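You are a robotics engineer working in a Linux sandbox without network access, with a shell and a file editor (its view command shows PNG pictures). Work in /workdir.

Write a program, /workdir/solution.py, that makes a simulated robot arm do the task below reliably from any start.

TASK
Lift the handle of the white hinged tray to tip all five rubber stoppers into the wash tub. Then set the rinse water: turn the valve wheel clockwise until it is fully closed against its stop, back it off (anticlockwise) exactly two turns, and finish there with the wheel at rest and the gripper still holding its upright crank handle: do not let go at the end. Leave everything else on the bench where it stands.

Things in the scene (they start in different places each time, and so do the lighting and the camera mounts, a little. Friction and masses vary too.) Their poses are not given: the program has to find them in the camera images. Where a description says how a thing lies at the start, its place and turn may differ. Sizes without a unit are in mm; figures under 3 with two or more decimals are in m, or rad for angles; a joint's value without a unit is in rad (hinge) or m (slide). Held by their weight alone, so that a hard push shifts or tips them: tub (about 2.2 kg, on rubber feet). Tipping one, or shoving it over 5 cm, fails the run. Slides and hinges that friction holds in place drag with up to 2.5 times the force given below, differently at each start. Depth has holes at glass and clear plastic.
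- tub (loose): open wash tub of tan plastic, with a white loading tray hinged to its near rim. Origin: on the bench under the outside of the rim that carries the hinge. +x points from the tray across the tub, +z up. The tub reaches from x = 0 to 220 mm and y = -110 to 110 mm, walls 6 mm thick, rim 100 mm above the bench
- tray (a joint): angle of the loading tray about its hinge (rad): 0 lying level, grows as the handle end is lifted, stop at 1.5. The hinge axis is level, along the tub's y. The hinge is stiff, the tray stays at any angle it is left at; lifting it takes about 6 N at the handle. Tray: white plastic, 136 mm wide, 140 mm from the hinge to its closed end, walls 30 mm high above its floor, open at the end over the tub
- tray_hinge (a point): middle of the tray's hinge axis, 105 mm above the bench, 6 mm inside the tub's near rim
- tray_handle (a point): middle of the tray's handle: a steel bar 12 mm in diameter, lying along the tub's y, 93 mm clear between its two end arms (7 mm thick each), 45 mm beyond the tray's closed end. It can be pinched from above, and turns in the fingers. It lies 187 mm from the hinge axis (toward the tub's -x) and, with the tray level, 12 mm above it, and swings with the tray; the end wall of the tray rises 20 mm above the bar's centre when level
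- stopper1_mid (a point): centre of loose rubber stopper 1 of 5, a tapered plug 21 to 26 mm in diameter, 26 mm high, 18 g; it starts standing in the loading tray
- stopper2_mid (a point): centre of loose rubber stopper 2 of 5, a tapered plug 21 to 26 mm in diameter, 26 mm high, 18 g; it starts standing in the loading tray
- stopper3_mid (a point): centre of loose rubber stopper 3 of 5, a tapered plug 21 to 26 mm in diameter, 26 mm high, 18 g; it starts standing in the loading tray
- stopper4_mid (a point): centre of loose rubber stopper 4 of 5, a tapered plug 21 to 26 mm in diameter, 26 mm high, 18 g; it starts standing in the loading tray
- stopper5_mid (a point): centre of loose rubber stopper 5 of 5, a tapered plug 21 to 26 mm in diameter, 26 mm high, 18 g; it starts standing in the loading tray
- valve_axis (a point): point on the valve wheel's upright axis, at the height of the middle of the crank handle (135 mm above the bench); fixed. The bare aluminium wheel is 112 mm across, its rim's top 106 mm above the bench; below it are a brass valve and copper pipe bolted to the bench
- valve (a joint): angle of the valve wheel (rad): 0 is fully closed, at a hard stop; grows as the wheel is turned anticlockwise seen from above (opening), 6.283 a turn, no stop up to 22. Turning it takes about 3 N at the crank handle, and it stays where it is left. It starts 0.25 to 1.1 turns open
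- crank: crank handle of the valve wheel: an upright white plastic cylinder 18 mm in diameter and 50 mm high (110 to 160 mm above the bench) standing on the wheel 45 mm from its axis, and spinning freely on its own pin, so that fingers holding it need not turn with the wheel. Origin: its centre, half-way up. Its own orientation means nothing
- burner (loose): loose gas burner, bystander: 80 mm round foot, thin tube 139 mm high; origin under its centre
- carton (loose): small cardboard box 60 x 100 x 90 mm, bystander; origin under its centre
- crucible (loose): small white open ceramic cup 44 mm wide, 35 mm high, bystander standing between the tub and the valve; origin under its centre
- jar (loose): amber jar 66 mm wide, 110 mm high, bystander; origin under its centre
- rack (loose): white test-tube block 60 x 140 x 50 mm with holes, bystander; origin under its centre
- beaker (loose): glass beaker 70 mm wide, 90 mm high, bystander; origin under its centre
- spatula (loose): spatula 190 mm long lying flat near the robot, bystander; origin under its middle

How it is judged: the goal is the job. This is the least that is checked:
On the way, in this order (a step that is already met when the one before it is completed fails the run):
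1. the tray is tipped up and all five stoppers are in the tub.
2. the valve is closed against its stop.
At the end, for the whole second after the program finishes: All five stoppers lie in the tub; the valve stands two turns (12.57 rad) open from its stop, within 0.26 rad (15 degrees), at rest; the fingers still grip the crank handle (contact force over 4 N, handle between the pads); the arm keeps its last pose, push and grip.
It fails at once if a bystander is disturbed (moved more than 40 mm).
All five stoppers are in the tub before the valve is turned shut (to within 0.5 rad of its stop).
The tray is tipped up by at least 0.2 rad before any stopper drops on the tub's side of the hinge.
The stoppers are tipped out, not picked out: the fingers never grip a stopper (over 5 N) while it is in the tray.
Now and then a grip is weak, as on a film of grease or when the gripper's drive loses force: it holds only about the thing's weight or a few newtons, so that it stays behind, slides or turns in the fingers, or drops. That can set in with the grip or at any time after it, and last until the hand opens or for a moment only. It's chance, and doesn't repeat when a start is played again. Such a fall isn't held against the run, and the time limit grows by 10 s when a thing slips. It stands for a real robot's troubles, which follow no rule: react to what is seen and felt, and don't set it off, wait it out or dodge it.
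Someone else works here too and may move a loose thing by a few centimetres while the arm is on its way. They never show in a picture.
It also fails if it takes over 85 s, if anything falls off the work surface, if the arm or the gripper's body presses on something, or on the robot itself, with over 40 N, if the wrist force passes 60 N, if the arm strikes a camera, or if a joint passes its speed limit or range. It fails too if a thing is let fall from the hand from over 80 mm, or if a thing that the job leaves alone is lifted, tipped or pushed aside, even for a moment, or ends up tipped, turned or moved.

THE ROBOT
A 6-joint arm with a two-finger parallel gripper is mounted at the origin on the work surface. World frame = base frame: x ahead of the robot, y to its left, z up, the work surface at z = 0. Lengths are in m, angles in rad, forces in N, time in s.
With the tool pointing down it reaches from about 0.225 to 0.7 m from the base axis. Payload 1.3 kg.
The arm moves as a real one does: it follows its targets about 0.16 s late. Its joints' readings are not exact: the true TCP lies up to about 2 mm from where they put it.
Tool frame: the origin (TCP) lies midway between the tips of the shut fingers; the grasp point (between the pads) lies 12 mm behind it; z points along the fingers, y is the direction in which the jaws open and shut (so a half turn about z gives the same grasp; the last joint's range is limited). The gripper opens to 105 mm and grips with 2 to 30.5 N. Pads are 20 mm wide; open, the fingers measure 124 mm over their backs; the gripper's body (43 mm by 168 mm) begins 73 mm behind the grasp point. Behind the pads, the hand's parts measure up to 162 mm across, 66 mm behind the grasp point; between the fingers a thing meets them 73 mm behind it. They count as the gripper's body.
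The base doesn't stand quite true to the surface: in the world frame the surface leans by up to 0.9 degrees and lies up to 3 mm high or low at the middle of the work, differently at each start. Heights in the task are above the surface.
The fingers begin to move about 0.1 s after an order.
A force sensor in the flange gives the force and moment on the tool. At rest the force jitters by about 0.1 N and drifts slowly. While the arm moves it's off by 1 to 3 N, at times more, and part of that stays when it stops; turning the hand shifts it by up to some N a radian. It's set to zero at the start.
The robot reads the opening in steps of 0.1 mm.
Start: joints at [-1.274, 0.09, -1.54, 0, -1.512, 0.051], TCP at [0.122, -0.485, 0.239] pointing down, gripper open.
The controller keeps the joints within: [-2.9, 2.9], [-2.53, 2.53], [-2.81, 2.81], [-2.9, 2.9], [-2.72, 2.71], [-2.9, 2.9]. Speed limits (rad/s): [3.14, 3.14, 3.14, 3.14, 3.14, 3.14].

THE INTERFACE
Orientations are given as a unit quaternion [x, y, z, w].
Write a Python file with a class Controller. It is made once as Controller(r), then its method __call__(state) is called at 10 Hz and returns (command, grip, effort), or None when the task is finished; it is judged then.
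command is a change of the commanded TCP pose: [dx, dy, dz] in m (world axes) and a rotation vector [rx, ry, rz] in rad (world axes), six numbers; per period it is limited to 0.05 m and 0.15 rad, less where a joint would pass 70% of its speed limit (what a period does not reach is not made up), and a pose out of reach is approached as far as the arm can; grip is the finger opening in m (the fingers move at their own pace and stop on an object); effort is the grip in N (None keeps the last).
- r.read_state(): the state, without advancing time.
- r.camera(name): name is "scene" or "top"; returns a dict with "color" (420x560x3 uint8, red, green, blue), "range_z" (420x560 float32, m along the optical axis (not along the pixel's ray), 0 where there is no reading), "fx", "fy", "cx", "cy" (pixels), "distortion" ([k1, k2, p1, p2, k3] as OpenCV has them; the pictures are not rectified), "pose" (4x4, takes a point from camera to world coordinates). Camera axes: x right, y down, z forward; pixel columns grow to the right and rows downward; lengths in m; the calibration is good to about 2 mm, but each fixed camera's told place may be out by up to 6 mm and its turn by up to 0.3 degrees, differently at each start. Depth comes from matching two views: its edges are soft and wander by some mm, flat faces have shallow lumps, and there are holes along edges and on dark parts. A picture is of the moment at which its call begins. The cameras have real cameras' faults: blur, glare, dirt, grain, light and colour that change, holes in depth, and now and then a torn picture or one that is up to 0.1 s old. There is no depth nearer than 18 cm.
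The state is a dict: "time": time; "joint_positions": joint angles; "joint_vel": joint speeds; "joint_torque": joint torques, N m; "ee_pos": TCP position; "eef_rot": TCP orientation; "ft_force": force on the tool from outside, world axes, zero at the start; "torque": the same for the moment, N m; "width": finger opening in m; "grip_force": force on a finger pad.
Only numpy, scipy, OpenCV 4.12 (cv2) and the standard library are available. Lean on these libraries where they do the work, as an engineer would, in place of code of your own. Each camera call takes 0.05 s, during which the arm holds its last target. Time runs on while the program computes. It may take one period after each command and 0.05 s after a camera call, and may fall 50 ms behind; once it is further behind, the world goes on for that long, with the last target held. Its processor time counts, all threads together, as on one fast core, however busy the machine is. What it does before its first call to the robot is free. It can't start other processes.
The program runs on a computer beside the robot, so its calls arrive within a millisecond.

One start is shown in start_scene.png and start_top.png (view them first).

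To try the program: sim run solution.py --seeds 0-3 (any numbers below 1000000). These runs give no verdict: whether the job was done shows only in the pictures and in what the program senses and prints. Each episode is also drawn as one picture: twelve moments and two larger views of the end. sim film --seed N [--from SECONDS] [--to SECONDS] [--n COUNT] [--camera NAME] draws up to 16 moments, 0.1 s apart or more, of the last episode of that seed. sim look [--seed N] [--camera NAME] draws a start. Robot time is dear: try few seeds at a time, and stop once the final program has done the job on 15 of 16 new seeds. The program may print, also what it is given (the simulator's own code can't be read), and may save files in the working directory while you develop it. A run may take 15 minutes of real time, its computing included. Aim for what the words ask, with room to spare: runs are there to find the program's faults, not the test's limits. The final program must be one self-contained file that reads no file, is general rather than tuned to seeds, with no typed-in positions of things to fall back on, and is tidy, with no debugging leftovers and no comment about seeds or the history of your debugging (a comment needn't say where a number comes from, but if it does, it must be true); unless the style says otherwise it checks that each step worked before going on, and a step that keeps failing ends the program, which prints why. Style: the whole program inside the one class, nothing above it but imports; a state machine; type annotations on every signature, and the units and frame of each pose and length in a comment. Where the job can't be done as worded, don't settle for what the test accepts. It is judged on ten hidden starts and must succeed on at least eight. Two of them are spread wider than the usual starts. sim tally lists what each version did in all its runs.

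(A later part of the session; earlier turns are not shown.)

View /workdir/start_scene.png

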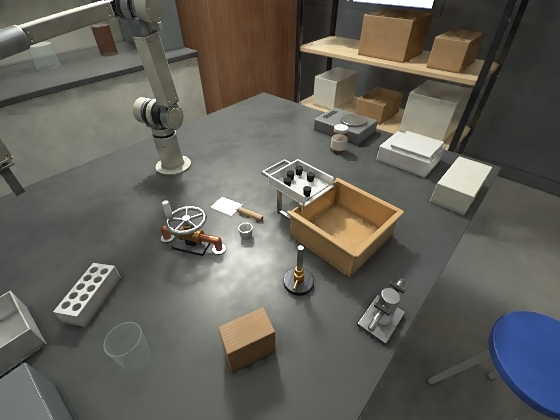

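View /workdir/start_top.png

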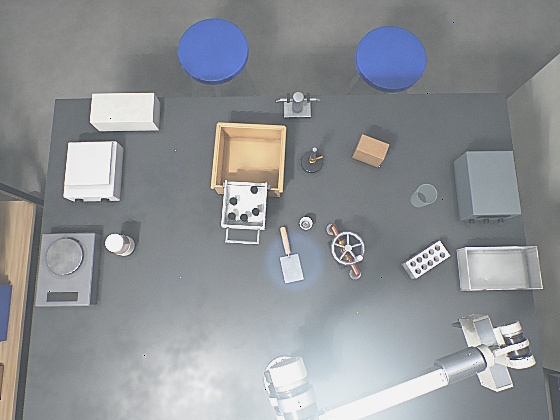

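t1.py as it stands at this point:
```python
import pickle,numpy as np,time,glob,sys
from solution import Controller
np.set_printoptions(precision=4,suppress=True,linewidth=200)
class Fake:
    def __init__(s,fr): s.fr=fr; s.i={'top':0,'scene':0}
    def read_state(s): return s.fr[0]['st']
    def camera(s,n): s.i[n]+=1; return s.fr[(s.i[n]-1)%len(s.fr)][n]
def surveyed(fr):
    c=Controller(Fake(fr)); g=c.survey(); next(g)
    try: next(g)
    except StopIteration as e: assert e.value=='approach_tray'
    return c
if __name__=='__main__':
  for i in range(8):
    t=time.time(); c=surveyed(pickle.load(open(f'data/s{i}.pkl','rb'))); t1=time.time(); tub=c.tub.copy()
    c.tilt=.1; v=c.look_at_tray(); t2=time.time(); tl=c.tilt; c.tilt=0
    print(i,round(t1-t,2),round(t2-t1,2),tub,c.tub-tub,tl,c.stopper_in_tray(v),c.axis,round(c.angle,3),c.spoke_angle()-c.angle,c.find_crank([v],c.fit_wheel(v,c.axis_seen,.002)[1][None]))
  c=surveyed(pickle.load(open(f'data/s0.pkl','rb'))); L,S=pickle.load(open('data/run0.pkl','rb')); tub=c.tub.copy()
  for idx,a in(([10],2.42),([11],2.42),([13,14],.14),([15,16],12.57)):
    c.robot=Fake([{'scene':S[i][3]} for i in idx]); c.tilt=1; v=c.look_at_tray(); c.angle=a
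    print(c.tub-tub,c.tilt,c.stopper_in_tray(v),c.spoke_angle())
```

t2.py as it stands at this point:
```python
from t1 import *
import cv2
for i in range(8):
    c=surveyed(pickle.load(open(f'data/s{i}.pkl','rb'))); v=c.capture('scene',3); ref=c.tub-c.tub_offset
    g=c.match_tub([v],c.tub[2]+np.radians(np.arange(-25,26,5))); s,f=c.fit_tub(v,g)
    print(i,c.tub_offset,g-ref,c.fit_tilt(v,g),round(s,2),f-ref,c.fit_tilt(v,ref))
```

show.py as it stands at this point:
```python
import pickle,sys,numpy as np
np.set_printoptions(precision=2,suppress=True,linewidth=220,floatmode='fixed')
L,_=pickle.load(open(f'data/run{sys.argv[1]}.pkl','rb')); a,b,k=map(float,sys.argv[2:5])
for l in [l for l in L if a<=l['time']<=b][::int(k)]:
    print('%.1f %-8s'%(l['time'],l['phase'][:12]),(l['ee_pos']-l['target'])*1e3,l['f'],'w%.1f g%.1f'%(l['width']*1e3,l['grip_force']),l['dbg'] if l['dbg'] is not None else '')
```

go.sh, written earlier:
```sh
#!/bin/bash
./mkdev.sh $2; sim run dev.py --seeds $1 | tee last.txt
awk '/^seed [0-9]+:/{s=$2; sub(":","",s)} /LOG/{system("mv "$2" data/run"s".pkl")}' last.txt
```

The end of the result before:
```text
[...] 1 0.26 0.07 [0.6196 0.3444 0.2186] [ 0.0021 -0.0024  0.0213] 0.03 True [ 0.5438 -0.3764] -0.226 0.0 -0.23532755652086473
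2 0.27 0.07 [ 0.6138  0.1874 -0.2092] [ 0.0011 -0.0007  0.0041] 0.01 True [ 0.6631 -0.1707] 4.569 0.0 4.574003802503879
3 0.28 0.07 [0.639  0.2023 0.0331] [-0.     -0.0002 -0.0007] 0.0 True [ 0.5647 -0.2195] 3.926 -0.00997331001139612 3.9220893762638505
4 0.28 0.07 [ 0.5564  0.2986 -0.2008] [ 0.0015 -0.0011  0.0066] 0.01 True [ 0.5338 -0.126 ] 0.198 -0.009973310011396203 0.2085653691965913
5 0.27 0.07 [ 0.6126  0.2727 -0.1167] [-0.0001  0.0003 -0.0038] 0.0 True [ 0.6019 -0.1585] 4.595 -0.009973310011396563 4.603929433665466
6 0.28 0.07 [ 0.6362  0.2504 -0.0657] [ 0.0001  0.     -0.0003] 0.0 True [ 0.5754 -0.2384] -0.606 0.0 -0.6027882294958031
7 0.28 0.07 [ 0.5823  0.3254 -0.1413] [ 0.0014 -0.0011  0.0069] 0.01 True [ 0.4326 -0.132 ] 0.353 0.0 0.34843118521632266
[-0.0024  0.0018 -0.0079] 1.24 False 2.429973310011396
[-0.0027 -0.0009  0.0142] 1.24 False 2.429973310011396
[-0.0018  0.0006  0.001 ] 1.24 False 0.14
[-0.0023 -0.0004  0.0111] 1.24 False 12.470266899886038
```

```bash
cd /workdir; cat > t2.py <<'E'
from t1 import *
import cv2
c=surveyed(pickle.load(open(f'data/s0.pkl','rb'))); L,S=pickle.load(open('data/run0.pkl','rb')); out=[]
for idx,a in(([13,14],.098),([15,16],12.584)):
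    c.robot=Fake([{'scene':S[i][3]} for i in idx]); v=c.capture('scene',2); c.angle=a
    x,y=np.meshgrid(np.arange(-.08,.08,.0004),np.arange(-.08,.08,.0004)); P=np.dstack([x+c.axis_seen[0],y+c.axis_seen[1],x*0+.104])
    g,h,r=c.sample(v,P,'grey','height','ridge')
    ims=[cv2.cvtColor(g.astype('uint8'),8),cv2.applyColorMap(np.clip(h/.2*255,0,255).astype('uint8'),20),cv2.cvtColor((r*127+127).astype('uint8'),8)]
    for p in c.place(np.r_[0,0,a],c.spoke_points())[0]:
        for im in ims: cv2.circle(im,(int(p[0]/.0004+200),int(p[1]/.0004+200)),2,(0,0,255),-1)
    out.append(np.hstack(ims))
cv2.imwrite('pics/z.png',np.vstack(out))
E
python3 t2.py
```

View /workdir/pics/z.png

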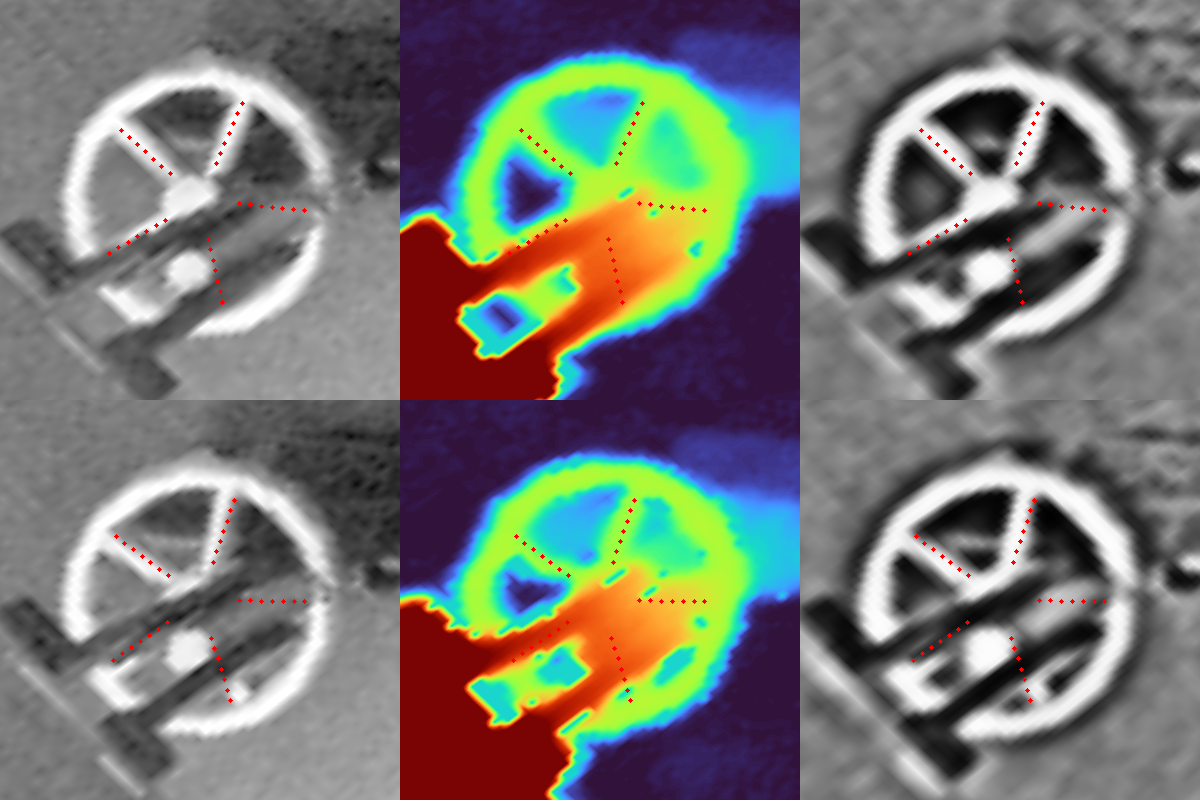

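```bash
cd /workdir; cat > spy.py <<'E'

_Log = Controller
class Controller(_Log):
    def spoke_angle(s):
        a=super().spoke_angle(); print('  t%.1f %s spokes'%(s.state['time'],s.phase),None if a is None else round(a-s.angle,3),'angle %.3f'%s.angle,'stop',s.stop and round(s.stop,3),'shift',np.round((s.centre[:2]-s.axis)*1e3,1) if s.axis_felt else '',('ERR %.3f'%(s.angle-s.stop-4*np.pi) if s.stop is not None else '')); return a
    def look_at_tray(s):
        t,a=s.tub.copy(),s.tilt; v=super().look_at_tray(); print('  t%.1f %s look'%(s.state['time'],s.phase),t.round(3),((s.tub-t)*1e3).round(1),'tilt %.2f->%.2f'%(a,s.tilt)); return v
    def pinch(s,w):
        p=s.point.copy(); ok=yield from super().pinch(w); print('  t%.1f pinch'%s.state['time'],ok,((s.held_point()-p)*1e3).round(1)); return ok
    def tip_tray(s):
        n=len(s._log); out=yield from super().tip_tray(); F=[np.linalg.norm(l['f']) for l in s._log[n:]] or [0]; print('  tip force med %.1f max %.1f'%(np.median(F),max(F))); return out
    def open_valve(s):
        n=len(s._log); out=yield from super().open_valve(); F=[np.linalg.norm(l['f']) for l in s._log[n:]] or [0]; print('  open force med %.1f max %.1f'%(np.median(F),max(F)),'axis',s.axis.round(3),'closed by %.2f'%(s.first_angle-s.stop)); return out
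E
./go.sh 1-4 spy.py
```

```text
seed 1: ran (56.64 s, 0.19 s of it while the program computed)
  peaks (forces smoothed over 0.04 s; joint_speed as a share of its limit): {'wrist_N': 22.38, 'joint_speed': 0.39}
  printed:
      t5.8 approach_tray look [0.619 0.344 0.218] [-0.1 -0.7  3.5] tilt 0.00->0.00
      t8.5 pinch True [ 1.2 -0.5  1.4]
      tip force med 8.9 max 11.3
      t15.6 check_tray look [0.619 0.344 0.221] [ 0.8 -1.   7.5] tilt 1.20->1.13
      t24.9 pinch True [ 4.9 -3.6  1.3]
      t27.9 pinch True [-0.6 -1.4  0.9]
      t28.2 grasp_crank spokes 0.05 angle -0.227 stop None shift  
      t39.7 close_valve spokes 0.02 angle -6.356 stop None shift [0.1 0. ] 
      open force med 13.9 max 22.9 axis [ 0.547 -0.383] closed by 6.13
      t55.0 check_valve spokes -0.01 angle 6.217 stop -6.356 shift [ 0. -0.] ERR 0.007
    Done: tray emptied, valve shut and backed off two turns.
    LOG /workdir/data/r_14134_61061.pkl done 55.2417
seed 2: ran (52.33 s, 0.17 s of it while the program computed)
  peaks (forces smoothed over 0.04 s; joint_speed as a share of its limit): {'wrist_N': 17.43, 'joint_speed': 0.39}
  printed:
      t5.5 approach_tray look [ 0.614  0.188 -0.211] [-0.2  0.   1.4] tilt 0.00->0.00
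      t8.6 pinch True [-3.8  0.4 -1.2]
      tip force med 7.9 max 11.7
      t15.7 check_tray look [ 0.613  0.188 -0.209] [-2.1  3.1  1.7] tilt 1.20->1.16
      t23.0 pinch True [-2.2 -0.4 -2. ]
      t26.8 pinch True [-0.7 -3.3  1.2]
      t27.1 grasp_crank spokes -0.01 angle 4.571 stop None shift  
      t36.4 close_valve spokes 0.01 angle -0.157 stop None shift [-0.6 -0. ] 
      open force med 8.1 max 14.4 axis [ 0.661 -0.174] closed by 4.73
      t50.7 check_valve spokes 0.01 angle 12.402 stop -0.157 shift [-0.7 -0. ] ERR -0.007
    Done: tray emptied, valve shut and backed off two turns.
    LOG /workdir/data/r_14131_38750.pkl done 50.925
seed 3: ran (22.96 s, 0.21 s of it while the program computed)
  peaks (forces smoothed over 0.04 s; joint_speed as a share of its limit): {'wrist_N': 10.91, 'joint_speed': 0.23}
  printed:
      t5.4 approach_tray look [0.639 0.202 0.032] [ 0.2 -0.2  3.6] tilt 0.00->0.00
      t8.5 pinch True [-1.7 -1.3 -0.3]
      tip force med 8.3 max 10.6
      t15.6 check_tray look [0.639 0.202 0.036] [-5.4  2.7  8.6] tilt 1.20->1.19
    15.6 s, check_tray: a stopper is still in the tray
      tip force med 7.2 max 8.1
      t17.6 check_tray look [0.634 0.205 0.044] [-1.6 -1.9 13.5] tilt 1.40->1.42
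    17.6 s, check_tray: a stopper is still in the tray
      tip force med 0.0 max 0.0
      t18.6 check_tray look [0.632 0.203 0.058] [ 1.5  1.5 -2.1] tilt 1.42->1.40
    18.6 s, check_tray: a stopper is still in the tray
      tip force med 0.0 max 0.0
      t19.5 check_tray look [0.634 0.204 0.056] [-1.2 -0.6  1.7] tilt 1.40->1.42
    19.5 s, check_tray: a stopper is still in the tray
      tip force med 0.0 max 0.0
      t20.5 check_tray look [0.632 0.204 0.057] [ 0.3 -0.8  2.1] tilt 1.42->1.41
    20.5 s, check_tray: a stopper is still in the tray
      tip force med 0.0 max 0.0
      t21.4 check_tray look [0.633 0.203 0.06 ] [ 0.2 -0.3  2.6] tilt 1.41->1.41
    21.4 s, check_tray: a stopper is still in the tray
    Giving up: a stopper is still in the tray.
    LOG /workdir/data/r_14133_53225.pkl tip_tray 21.4083
seed 4: ran (58.45 s, 0.25 s of it while the program computed)
  peaks (forces smoothed over 0.04 s; joint_speed as a share of its limit): {'wrist_N': 20.42, 'joint_speed': 0.39}
  printed:
      t6.0 approach_tray look [ 0.556  0.298 -0.202] [ 1.   0.4 -0.2] tilt 0.00->0.00
      t9.6 pinch True [ 2.3 -0.6  0.3]
      tip force med 8.3 max 10.3
      t16.6 check_tray look [ 0.557  0.299 -0.203] [-1.7 -0.2  7.1] tilt 1.20->1.14
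    16.6 s, check_tray: a stopper is still in the tray
      tip force med 7.6 max 8.7
      t18.9 check_tray look [ 0.556  0.299 -0.196] [ 0.3 -3.8 20.1] tilt 1.40->1.41
      t26.7 pinch True [ 5.2 -0.9  0.3]
      t29.7 pinch True [ 0.   0.9 -0.6]
      t30.0 grasp_crank spokes 0.01 angle 0.199 stop None shift  
      t42.5 close_valve spokes 0.03 angle -6.520 stop None shift [-0.3  0.9] 
      open force med 7.4 max 14.7 axis [ 0.539 -0.127] closed by 6.72
      t56.8 check_valve spokes 0.03 angle 6.039 stop -6.52 shift [-0.2  0.9] ERR -0.008
    Done: tray emptied, valve shut and backed off two turns.
    LOG /workdir/data/r_14135_4887.pkl done 57.05
seed 1 drawn, picture: /workdir/pics/film_14_1.png
seed 2 drawn, picture: /workdir/pics/film_14_2.png
seed 3 drawn, picture: /workdir/pics/film_14_3.png
seed 4 drawn, picture: /workdir/pics/film_14_4.png
4 run
```

```bash
cd /workdir; cat > t2.py <<'E'
from t1 import *
import cv2
def load(n):
    L,S=pickle.load(open(f'data/run{n}.pkl','rb'))
    c=surveyed([dict(st=L[0],top=S[i][3],scene=S[i+5][3]) for i in range(5)]); return c,L,S
if __name__=='__main__':
  out=[]
  for n in sys.argv[1:]:
    c,L,S=load(n); idx=[i for i,s in enumerate(S) if s[1]=='check_tray'][:3]
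    c.robot=Fake([{'scene':S[i][3]} for i in idx]); c.tilt=1; v=c.look_at_tray()
    cells=np.mgrid[-0.15:0.03:0.002,-0.08:0.08:0.002,0.015:0.015:1j]
    P=c.place(c.tub-c.tub_offset,c.tray_to_tub(cells.reshape(3,-1).T,c.tilt)).reshape(*cells.shape[1:3],3)
    g,h=c.sample(v,P,'grey','height'); up=lambda a:cv2.resize(a,(320,360),interpolation=cv2.INTER_NEAREST)
    uv=S[idx[0]][3]; p=(np.r_[c.tub[:2],.13]-uv['pose'][:3,3])@uv['pose'][:3,:3]; u,w=int(p[0]/p[2]*295+277),int(p[1]/p[2]*295+203)
    out.append(np.hstack([cv2.resize(uv['color'][w-60:w+60,u-60:u+60,::-1],(360,360),interpolation=cv2.INTER_CUBIC),up(cv2.cvtColor(g.astype('uint8'),8)),up(cv2.applyColorMap(np.clip((h-P[...,2])/.03*127+127,0,255).astype('uint8'),20))]))
  cv2.imwrite('pics/z.png',np.vstack(out))
E
python3 t2.py 1 2 3 4; python3 show.py 1 28 56 2 | cut -c1-100
```

View /workdir/pics/z.png

```text
28.1 grasp_crank [-0.59 -1.50  0.90] [-0.78 -1.24 -0.05] w17.5 g30.0 
28.4 close_valve [1.26 5.21 0.91] [ 0.31 -1.87 -0.67] w17.5 g30.0 
28.6 close_valve [3.06 9.90 0.97] [ 1.78  2.72 -4.40] w17.5 g30.0 
28.8 close_valve [3.81 8.11 0.99] [ 0.72  3.93 -3.93] w17.5 g30.0 
29.0 close_valve [3.86 5.85 1.01] [ 1.14  4.36 -3.98] w17.5 g30.0 
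29.2 close_valve [4.24 4.94 1.02] [-0.79  5.35 -3.85] w17.5 g30.0 
29.4 close_valve [5.01 4.59 1.00] [-2.54  7.32 -2.24] w17.5 g30.0 
29.6 close_valve [6.34 4.65 0.92] [-4.27 10.56  2.15] w17.5 g30.0 
29.8 close_valve [7.29 4.26 0.93] [-2.03  9.52  1.28] w17.5 g30.0 
30.0 close_valve [8.22 3.65 0.94] [-0.93  9.20  1.38] w17.5 g30.0 
30.2 close_valve [8.99 2.83 0.95] [ 0.70 10.04  0.18] w17.5 g30.0 
30.4 close_valve [9.57 1.82 0.96] [3.09 8.64 0.08] w17.5 g30.0 
30.6 close_valve [9.96 0.70 0.97] [ 2.23  7.29 -0.48] w17.5 g30.0 
30.8 close_valve [10.14 -0.50  0.97] [ 4.03  6.00 -0.81] w17.5 g30.0 
31.0 close_valve [10.12 -1.73  0.97] [ 3.77  4.56 -1.96] w17.5 g30.0 
31.2 close_valve [ 9.93 -2.96  0.97] [ 4.42  3.59 -1.66] w17.5 g30.0 
31.4 close_valve [ 9.60 -4.18  0.97] [ 4.60  2.79 -1.55] w17.5 g30.0 
31.6 close_valve [ 9.14 -5.36  0.96] [ 5.27  2.14 -3.18] w17.5 g30.0 
31.8 close_valve [ 8.52 -6.48  0.96] [ 5.13  0.78 -2.37] w17.5 g30.0 
32.0 close_valve [ 6.99 -6.93  0.96] [ 5.94  0.35 -3.31] w17.5 g30.0 
32.2 close_valve [ 6.13 -7.81  0.95] [ 8.58  2.08 -3.82] w17.5 g30.0 
32.4 close_valve [ 5.40 -8.73  0.94] [ 8.47  2.35 -4.32] w17.5 g30.0 
32.6 close_valve [ 4.53 -9.59  0.93] [ 9.12  0.72 -5.29] w17.5 g30.0 
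32.8 close_valve [  3.53 -10.38   0.93] [ 8.15 -0.29 -5.13] w17.5 g30.0 
33.0 close_valve [  2.41 -11.10   0.91] [ 6.90 -1.12 -5.43] w17.5 g30.0 
33.2 close_valve [  1.19 -11.79   0.90] [ 7.03 -2.40 -4.76] w17.5 g30.0 
33.4 close_valve [ -0.15 -12.38   0.89] [ 6.12 -2.77 -5.99] w17.5 g30.0 
33.6 close_valve [ -1.63 -12.87   0.88] [ 5.36 -4.10 -4.80] w17.5 g30.0 
33.8 close_valve [ -3.23 -13.22   0.87] [ 3.06 -3.29 -4.94] w17.5 g30.0 
34.0 close_valve [ -4.36 -10.81   0.86] [ 1.66 -5.17 -6.21] w17.5 g30.0 
34.2 close_valve [-4.60 -7.78  0.84] [-0.07 -4.65 -4.58] w17.5 g30.0 
34.4 close_valve [-4.88 -6.19  0.82] [-0.76 -3.94 -4.90] w17.5 g30.0 
34.6 close_valve [-5.34 -5.25  0.81] [ 0.44 -4.62 -5.30] w17.5 g30.0 
34.8 close_valve [-6.29 -4.88  0.89] [  3.75  -9.34 -11.93] w17.5 g30.0 
35.0 close_valve [-7.25 -4.46  0.87] [  1.57  -7.91 -11.24] w17.5 g30.0 
35.2 close_valve [-8.07 -3.78  0.86] [ -0.32  -7.63 -10.36] w17.5 g30.0 
35.4 close_valve [-8.77 -2.93  0.86] [-0.72 -6.58 -8.89] w17.5 g30.0 
35.6 close_valve [-9.29 -1.93  0.85] [-1.27 -5.96 -8.54] w17.5 g30.0 
35.8 close_valve [-9.61 -0.85  0.84] [-2.60 -3.89 -8.64] w17.5 g30.0 
36.0 close_valve [-9.54  0.32  0.85] [-3.71 -3.85 -7.81] w17.5 g30.0 
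36.2 close_valve [-7.72  1.34  0.83] [-4.24 -2.03 -8.31] w17.5 g30.0 
36.4 close_valve [-6.60  2.08  0.83] [-4.55 -2.45 -8.16] w17.5 g30.0 
36.6 close_valve [-6.02  2.77  0.84] [-4.22 -1.53 -8.67] w17.5 g30.0 
36.8 close_valve [-5.57  3.45  0.86] [-4.58 -1.00 -9.24] w17.5 g30.0 
37.0 close_valve [-5.09  4.14  0.87] [-5.29 -2.74 -8.86] w17.5 g30.0 
37.2 close_valve [-4.74  4.89  0.87] [-6.69 -3.16 -8.71] w17.5 g30.0 
37.4 close_valve [-4.28  5.58  0.88] [-6.92 -2.10 -7.95] w17.5 g30.0 
37.6 close_valve [-3.72  6.23  0.90] [-6.96 -1.37 -8.21] w17.5 g30.0 
37.8 close_valve [-3.09  6.84  0.91] [-8.37 -0.74 -7.16] w17.5 g30.0 
38.0 close_valve [-2.37  7.42  0.93] [-9.27  0.33 -7.49] w17.5 g30.0 
38.2 close_valve [-1.57  7.96  0.94] [-8.26  0.66 -7.45] w17.5 g30.0 
38.4 close_valve [-0.69  8.46  0.95] [-9.49  2.35 -6.59] w17.5 g30.0 
38.6 close_valve [0.29 8.92 0.96] [-8.52  3.16 -6.23] w17.5 g30.0 
38.8 close_valve [1.38 9.34 0.97] [-9.26  3.05 -6.36] w17.5 g30.0 
39.0 close_valve [ 2.98 13.14  0.92] [-10.66  12.95  -2.98] w17.5 g30.0 
39.2 close_valve [0.01 0.12 0.87] [-13.08  18.64  -1.19] w17.5 g30.0 
39.4 close_valve [0.03 0.24 0.88] [-12.28   5.89  -1.91] w17.5 g30.0 
39.6 close_valve [0.03 0.24 0.89] [-11.35   5.14  -1.82] w17.5 g30.0 
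40.0 open_valve [ 0.26 -8.93  0.86] [-11.20   3.57  -2.13] w17.5 g30.0 
40.2 open_valve [  2.37 -15.11   0.86] [-5.44 -3.52 -5.41] w17.5 g30.0 
40.4 open_valve [  5.38 -14.72   0.80] [-2.75 -4.18 -5.44] w17.5 g30.0 
40.6 open_valve [  7.93 -12.75   0.74] [-0.30 -4.91 -8.15] w17.5 g30.0 
40.8 open_valve [ 8.95 -9.01  0.71] [ 1.41 -3.51 -8.68] w17.5 g30.0 
41.0 open_valve [ 9.93 -6.44  0.68] [ 1.78 -4.49 -9.07] w17.5 g30.0 
41.2 open_valve [10.83 -4.20  0.67] [  2.84  -4.17 -10.55] w17.5 g30.0 
41.4 open_valve [11.73 -1.97  0.65] [  0.98  -7.75 -10.88] w17.5 g30.0 
41.6 open_valve [12.37  0.33  0.64] [  2.92  -8.43 -12.31] w17.5 g30.0 
41.8 open_valve [12.65  2.80  0.65] [  4.01  -8.08 -11.82] w17.5 g30.0 
42.0 open_valve [12.54  5.42  0.68] [  5.57  -5.63 -13.35] w17.5 g30.0 
42.2 open_valve [12.11  8.19  0.71] [  6.36  -5.78 -12.69] w17.5 g30.0 
42.4 open_valve [11.19 11.07  0.74] [  6.42  -3.22 -13.03] w17.5 g30.0 
42.6 open_valve [ 9.67 13.92  0.77] [  4.28   1.10 -10.64] w17.5 g30.0 
42.8 open_valve [ 5.82 14.21  0.86] [  4.20   1.26 -11.03] w17.5 g30.0 
43.0 open_valve [ 2.45 13.92  1.00] [  6.82   0.45 -14.96] w17.5 g30.0 
43.2 open_valve [-0.29 14.60  1.07] [  5.10   3.83 -14.20] w17.5 g30.0 
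43.4 open_valve [-3.19 14.35  1.14] [  2.74   3.06 -12.53] w17.5 g30.0 
43.6 open_valve [-5.28 11.04  1.21] [  0.59   4.33 -11.90] w17.5 g30.0 
43.8 open_valve [-6.82  8.77  1.26] [  2.17   5.02 -11.59] w17.5 g30.0 
44.0 open_valve [-8.28  7.05  1.30] [  0.18   5.27 -10.95] w17.5 g30.0 
44.2 open_valve [-9.69  5.37  1.34] [ -0.10   5.42 -10.70] w17.5 g30.0 
44.4 open_valve [-11.05   3.48   1.35] [ 0.16  9.99 -9.91] w17.5 g30.0 
44.6 open_valve [-12.08   1.37   1.36] [-0.40 10.38 -9.41] w17.5 g30.0 
44.8 open_valve [-12.78  -1.01   1.36] [-2.04 10.60 -8.47] w17.5 g30.0 
45.0 open_valve [-13.17  -3.60   1.34] [-4.95  9.55 -8.40] w17.5 g30.0 
45.2 open_valve [-13.26  -6.44   1.32] [-6.66 10.31 -7.77] w17.5 g30.0 
45.4 open_valve [-13.01  -9.57   1.29] [-7.09  8.15 -7.21] w17.5 g30.0 
45.6 open_valve [-12.22 -12.95   1.27] [-7.92  4.39 -8.08] w17.5 g30.0 
45.8 open_valve [-10.82 -16.47   1.27] [ -4.36  -0.93 -11.36] w17.5 g30.0 
46.0 open_valve [ -6.52 -17.21   1.15] [-5.89 -1.63 -8.88] w17.5 g30.0 
46.2 open_valve [ -2.79 -17.77   1.03] [-5.37 -3.05 -8.46] w17.5 g30.0 
46.4 open_valve [  0.98 -16.63   0.97] [ -1.64  -3.16 -10.10] w17.5 g30.0 
46.6 open_valve [  3.85 -12.44   0.90] [ -0.92  -4.15 -10.01] w17.5 g30.0 
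46.8 open_valve [  5.84 -10.35   0.85] [  1.62  -4.50 -11.03] w17.5 g30.0 
47.0 open_valve [ 7.63 -8.73  0.79] [  1.16  -3.86 -10.83] w17.5 g30.0 
47.2 open_valve [ 9.15 -6.98  0.75] [  2.30  -3.56 -12.93] w17.5 g30.0 
47.4 open_valve [10.33 -5.01  0.73] [  2.72  -3.72 -13.04] w17.5 g30.0 
47.6 open_valve [11.21 -2.83  0.71] [  2.25  -6.83 -13.74] w17.5 g30.0 
47.8 open_valve [11.87 -0.62  0.70] [  2.92  -5.13 -14.27] w17.5 g30.0 
48.0 open_valve [12.17  1.75  0.70] [  4.23  -6.06 -14.80] w17.5 g30.0 
48.2 open_valve [12.12  4.20  0.72] [  6.63  -5.58 -16.37] w17.5 g30.0 
48.4 open_valve [11.64  6.74  0.75] [  5.98  -3.84 -16.49] w17.5 g30.0 
48.6 open_valve [10.80  9.35  0.79] [  6.73  -3.39 -15.34] w17.5 g30.0 
48.8 open_valve [ 9.47 11.96  0.83] [  6.75  -1.64 -15.26] w17.5 g30.0 
49.0 open_valve [ 7.12 13.81  0.87] [  2.88   3.11 -12.72] w17.5 g30.0 
49.2 open_valve [ 3.47 13.44  1.04] [ 10.28  -0.85 -20.46] w17.5 g30.0 
49.4 open_valve [ 0.87 14.29  1.09] [  6.96   1.37 -17.88] w17.5 g30.0 
49.6 open_valve [-1.97 14.64  1.16] [  3.49   3.86 -16.18] w17.5 g30.0 
49.8 open_valve [-4.72 13.34  1.23] [  1.61   4.15 -15.61] w17.5 g30.0 
50.0 open_valve [-6.34  9.96  1.29] [  0.99   4.84 -15.01] w17.5 g30.0 
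50.2 open_valve [-7.72  7.82  1.34] [  0.42   4.29 -14.75] w17.5 g30.0 
50.4 open_valve [-9.14  6.12  1.37] [  0.80   5.40 -12.55] w17.5 g30.0 
50.6 open_valve [-10.50   4.27   1.39] [  1.88   7.95 -12.69] w17.5 g30.0 
50.8 open_valve [-11.69   2.29   1.40] [  0.20  10.36 -11.94] w17.5 g30.0 
51.0 open_valve [-12.53   0.01   1.40] [ -2.45  10.84 -10.69] w17.5 g30.0 
51.2 open_valve [-13.06  -2.50   1.39] [ -3.53  10.94 -11.45] w17.5 g30.0 
51.4 open_valve [-13.23  -5.22   1.38] [ -5.67   9.87 -10.28] w17.5 g30.0 
51.6 open_valve [-13.16  -8.23   1.35] [-7.40  8.99 -9.98] w17.5 g30.0 
51.8 open_valve [-12.62 -11.52   1.32] [ -8.21   7.15 -10.47] w17.5 g30.0 
52.0 open_valve [-11.43 -14.96   1.30] [ -7.26   2.74 -11.54] w17.5 g30.0 
52.2 open_valve [ -8.56 -16.47   1.28] [ -4.54  -2.03 -12.94] w17.5 g30.0 
52.4 open_valve [ -4.06 -12.95   1.10] [-7.11  0.01 -9.03] w17.5 g30.0 
52.6 open_valve [ -2.35 -11.49   1.09] [-5.21 -2.70 -9.82] w17.5 g30.0 
52.8 open_valve [-1.24 -9.90  1.07] [ -3.63  -3.14 -11.21] w17.5 g30.0 
53.0 open_valve [-0.18 -4.69  1.06] [ -2.54  -2.83 -11.46] w17.5 g30.0 
53.2 open_valve [ 0.02 -0.59  1.06] [ -2.59  -3.13 -12.09] w17.5 g30.0 
53.4 open_valve [0.06 0.82 1.06] [ -3.17  -3.39 -12.01] w17.5 g30.0 
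53.6 open_valve [0.11 2.04 1.07] [ -3.55  -3.24 -11.89] w17.5 g30.0 
53.8 open_valve [0.19 3.42 1.12] [ -4.09  -1.46 -15.04] w17.5 g30.0 
54.0 open_valve [0.33 4.37 1.09] [ -6.36   3.07 -13.16] w17.5 g30.0 
54.2 open_valve [0.42 4.26 1.09] [ -6.27   3.16 -13.79] w17.5 g30.0 
54.4 check_valve [0.04 0.03 1.09] [ -6.37   3.19 -13.31] w17.5 g30.0 
54.6 check_valve [ 0.03 -0.19  1.09] [ -6.25   3.14 -13.35] w17.5 g30.0 
54.8 check_valve [ 0.04 -0.19  1.06] [ -6.18   3.26 -12.15] w17.5 g30.0 
55.0 check_valve [ 0.04 -0.20  1.06] [ -6.29   3.32 -11.85] w17.5 g30.0
```

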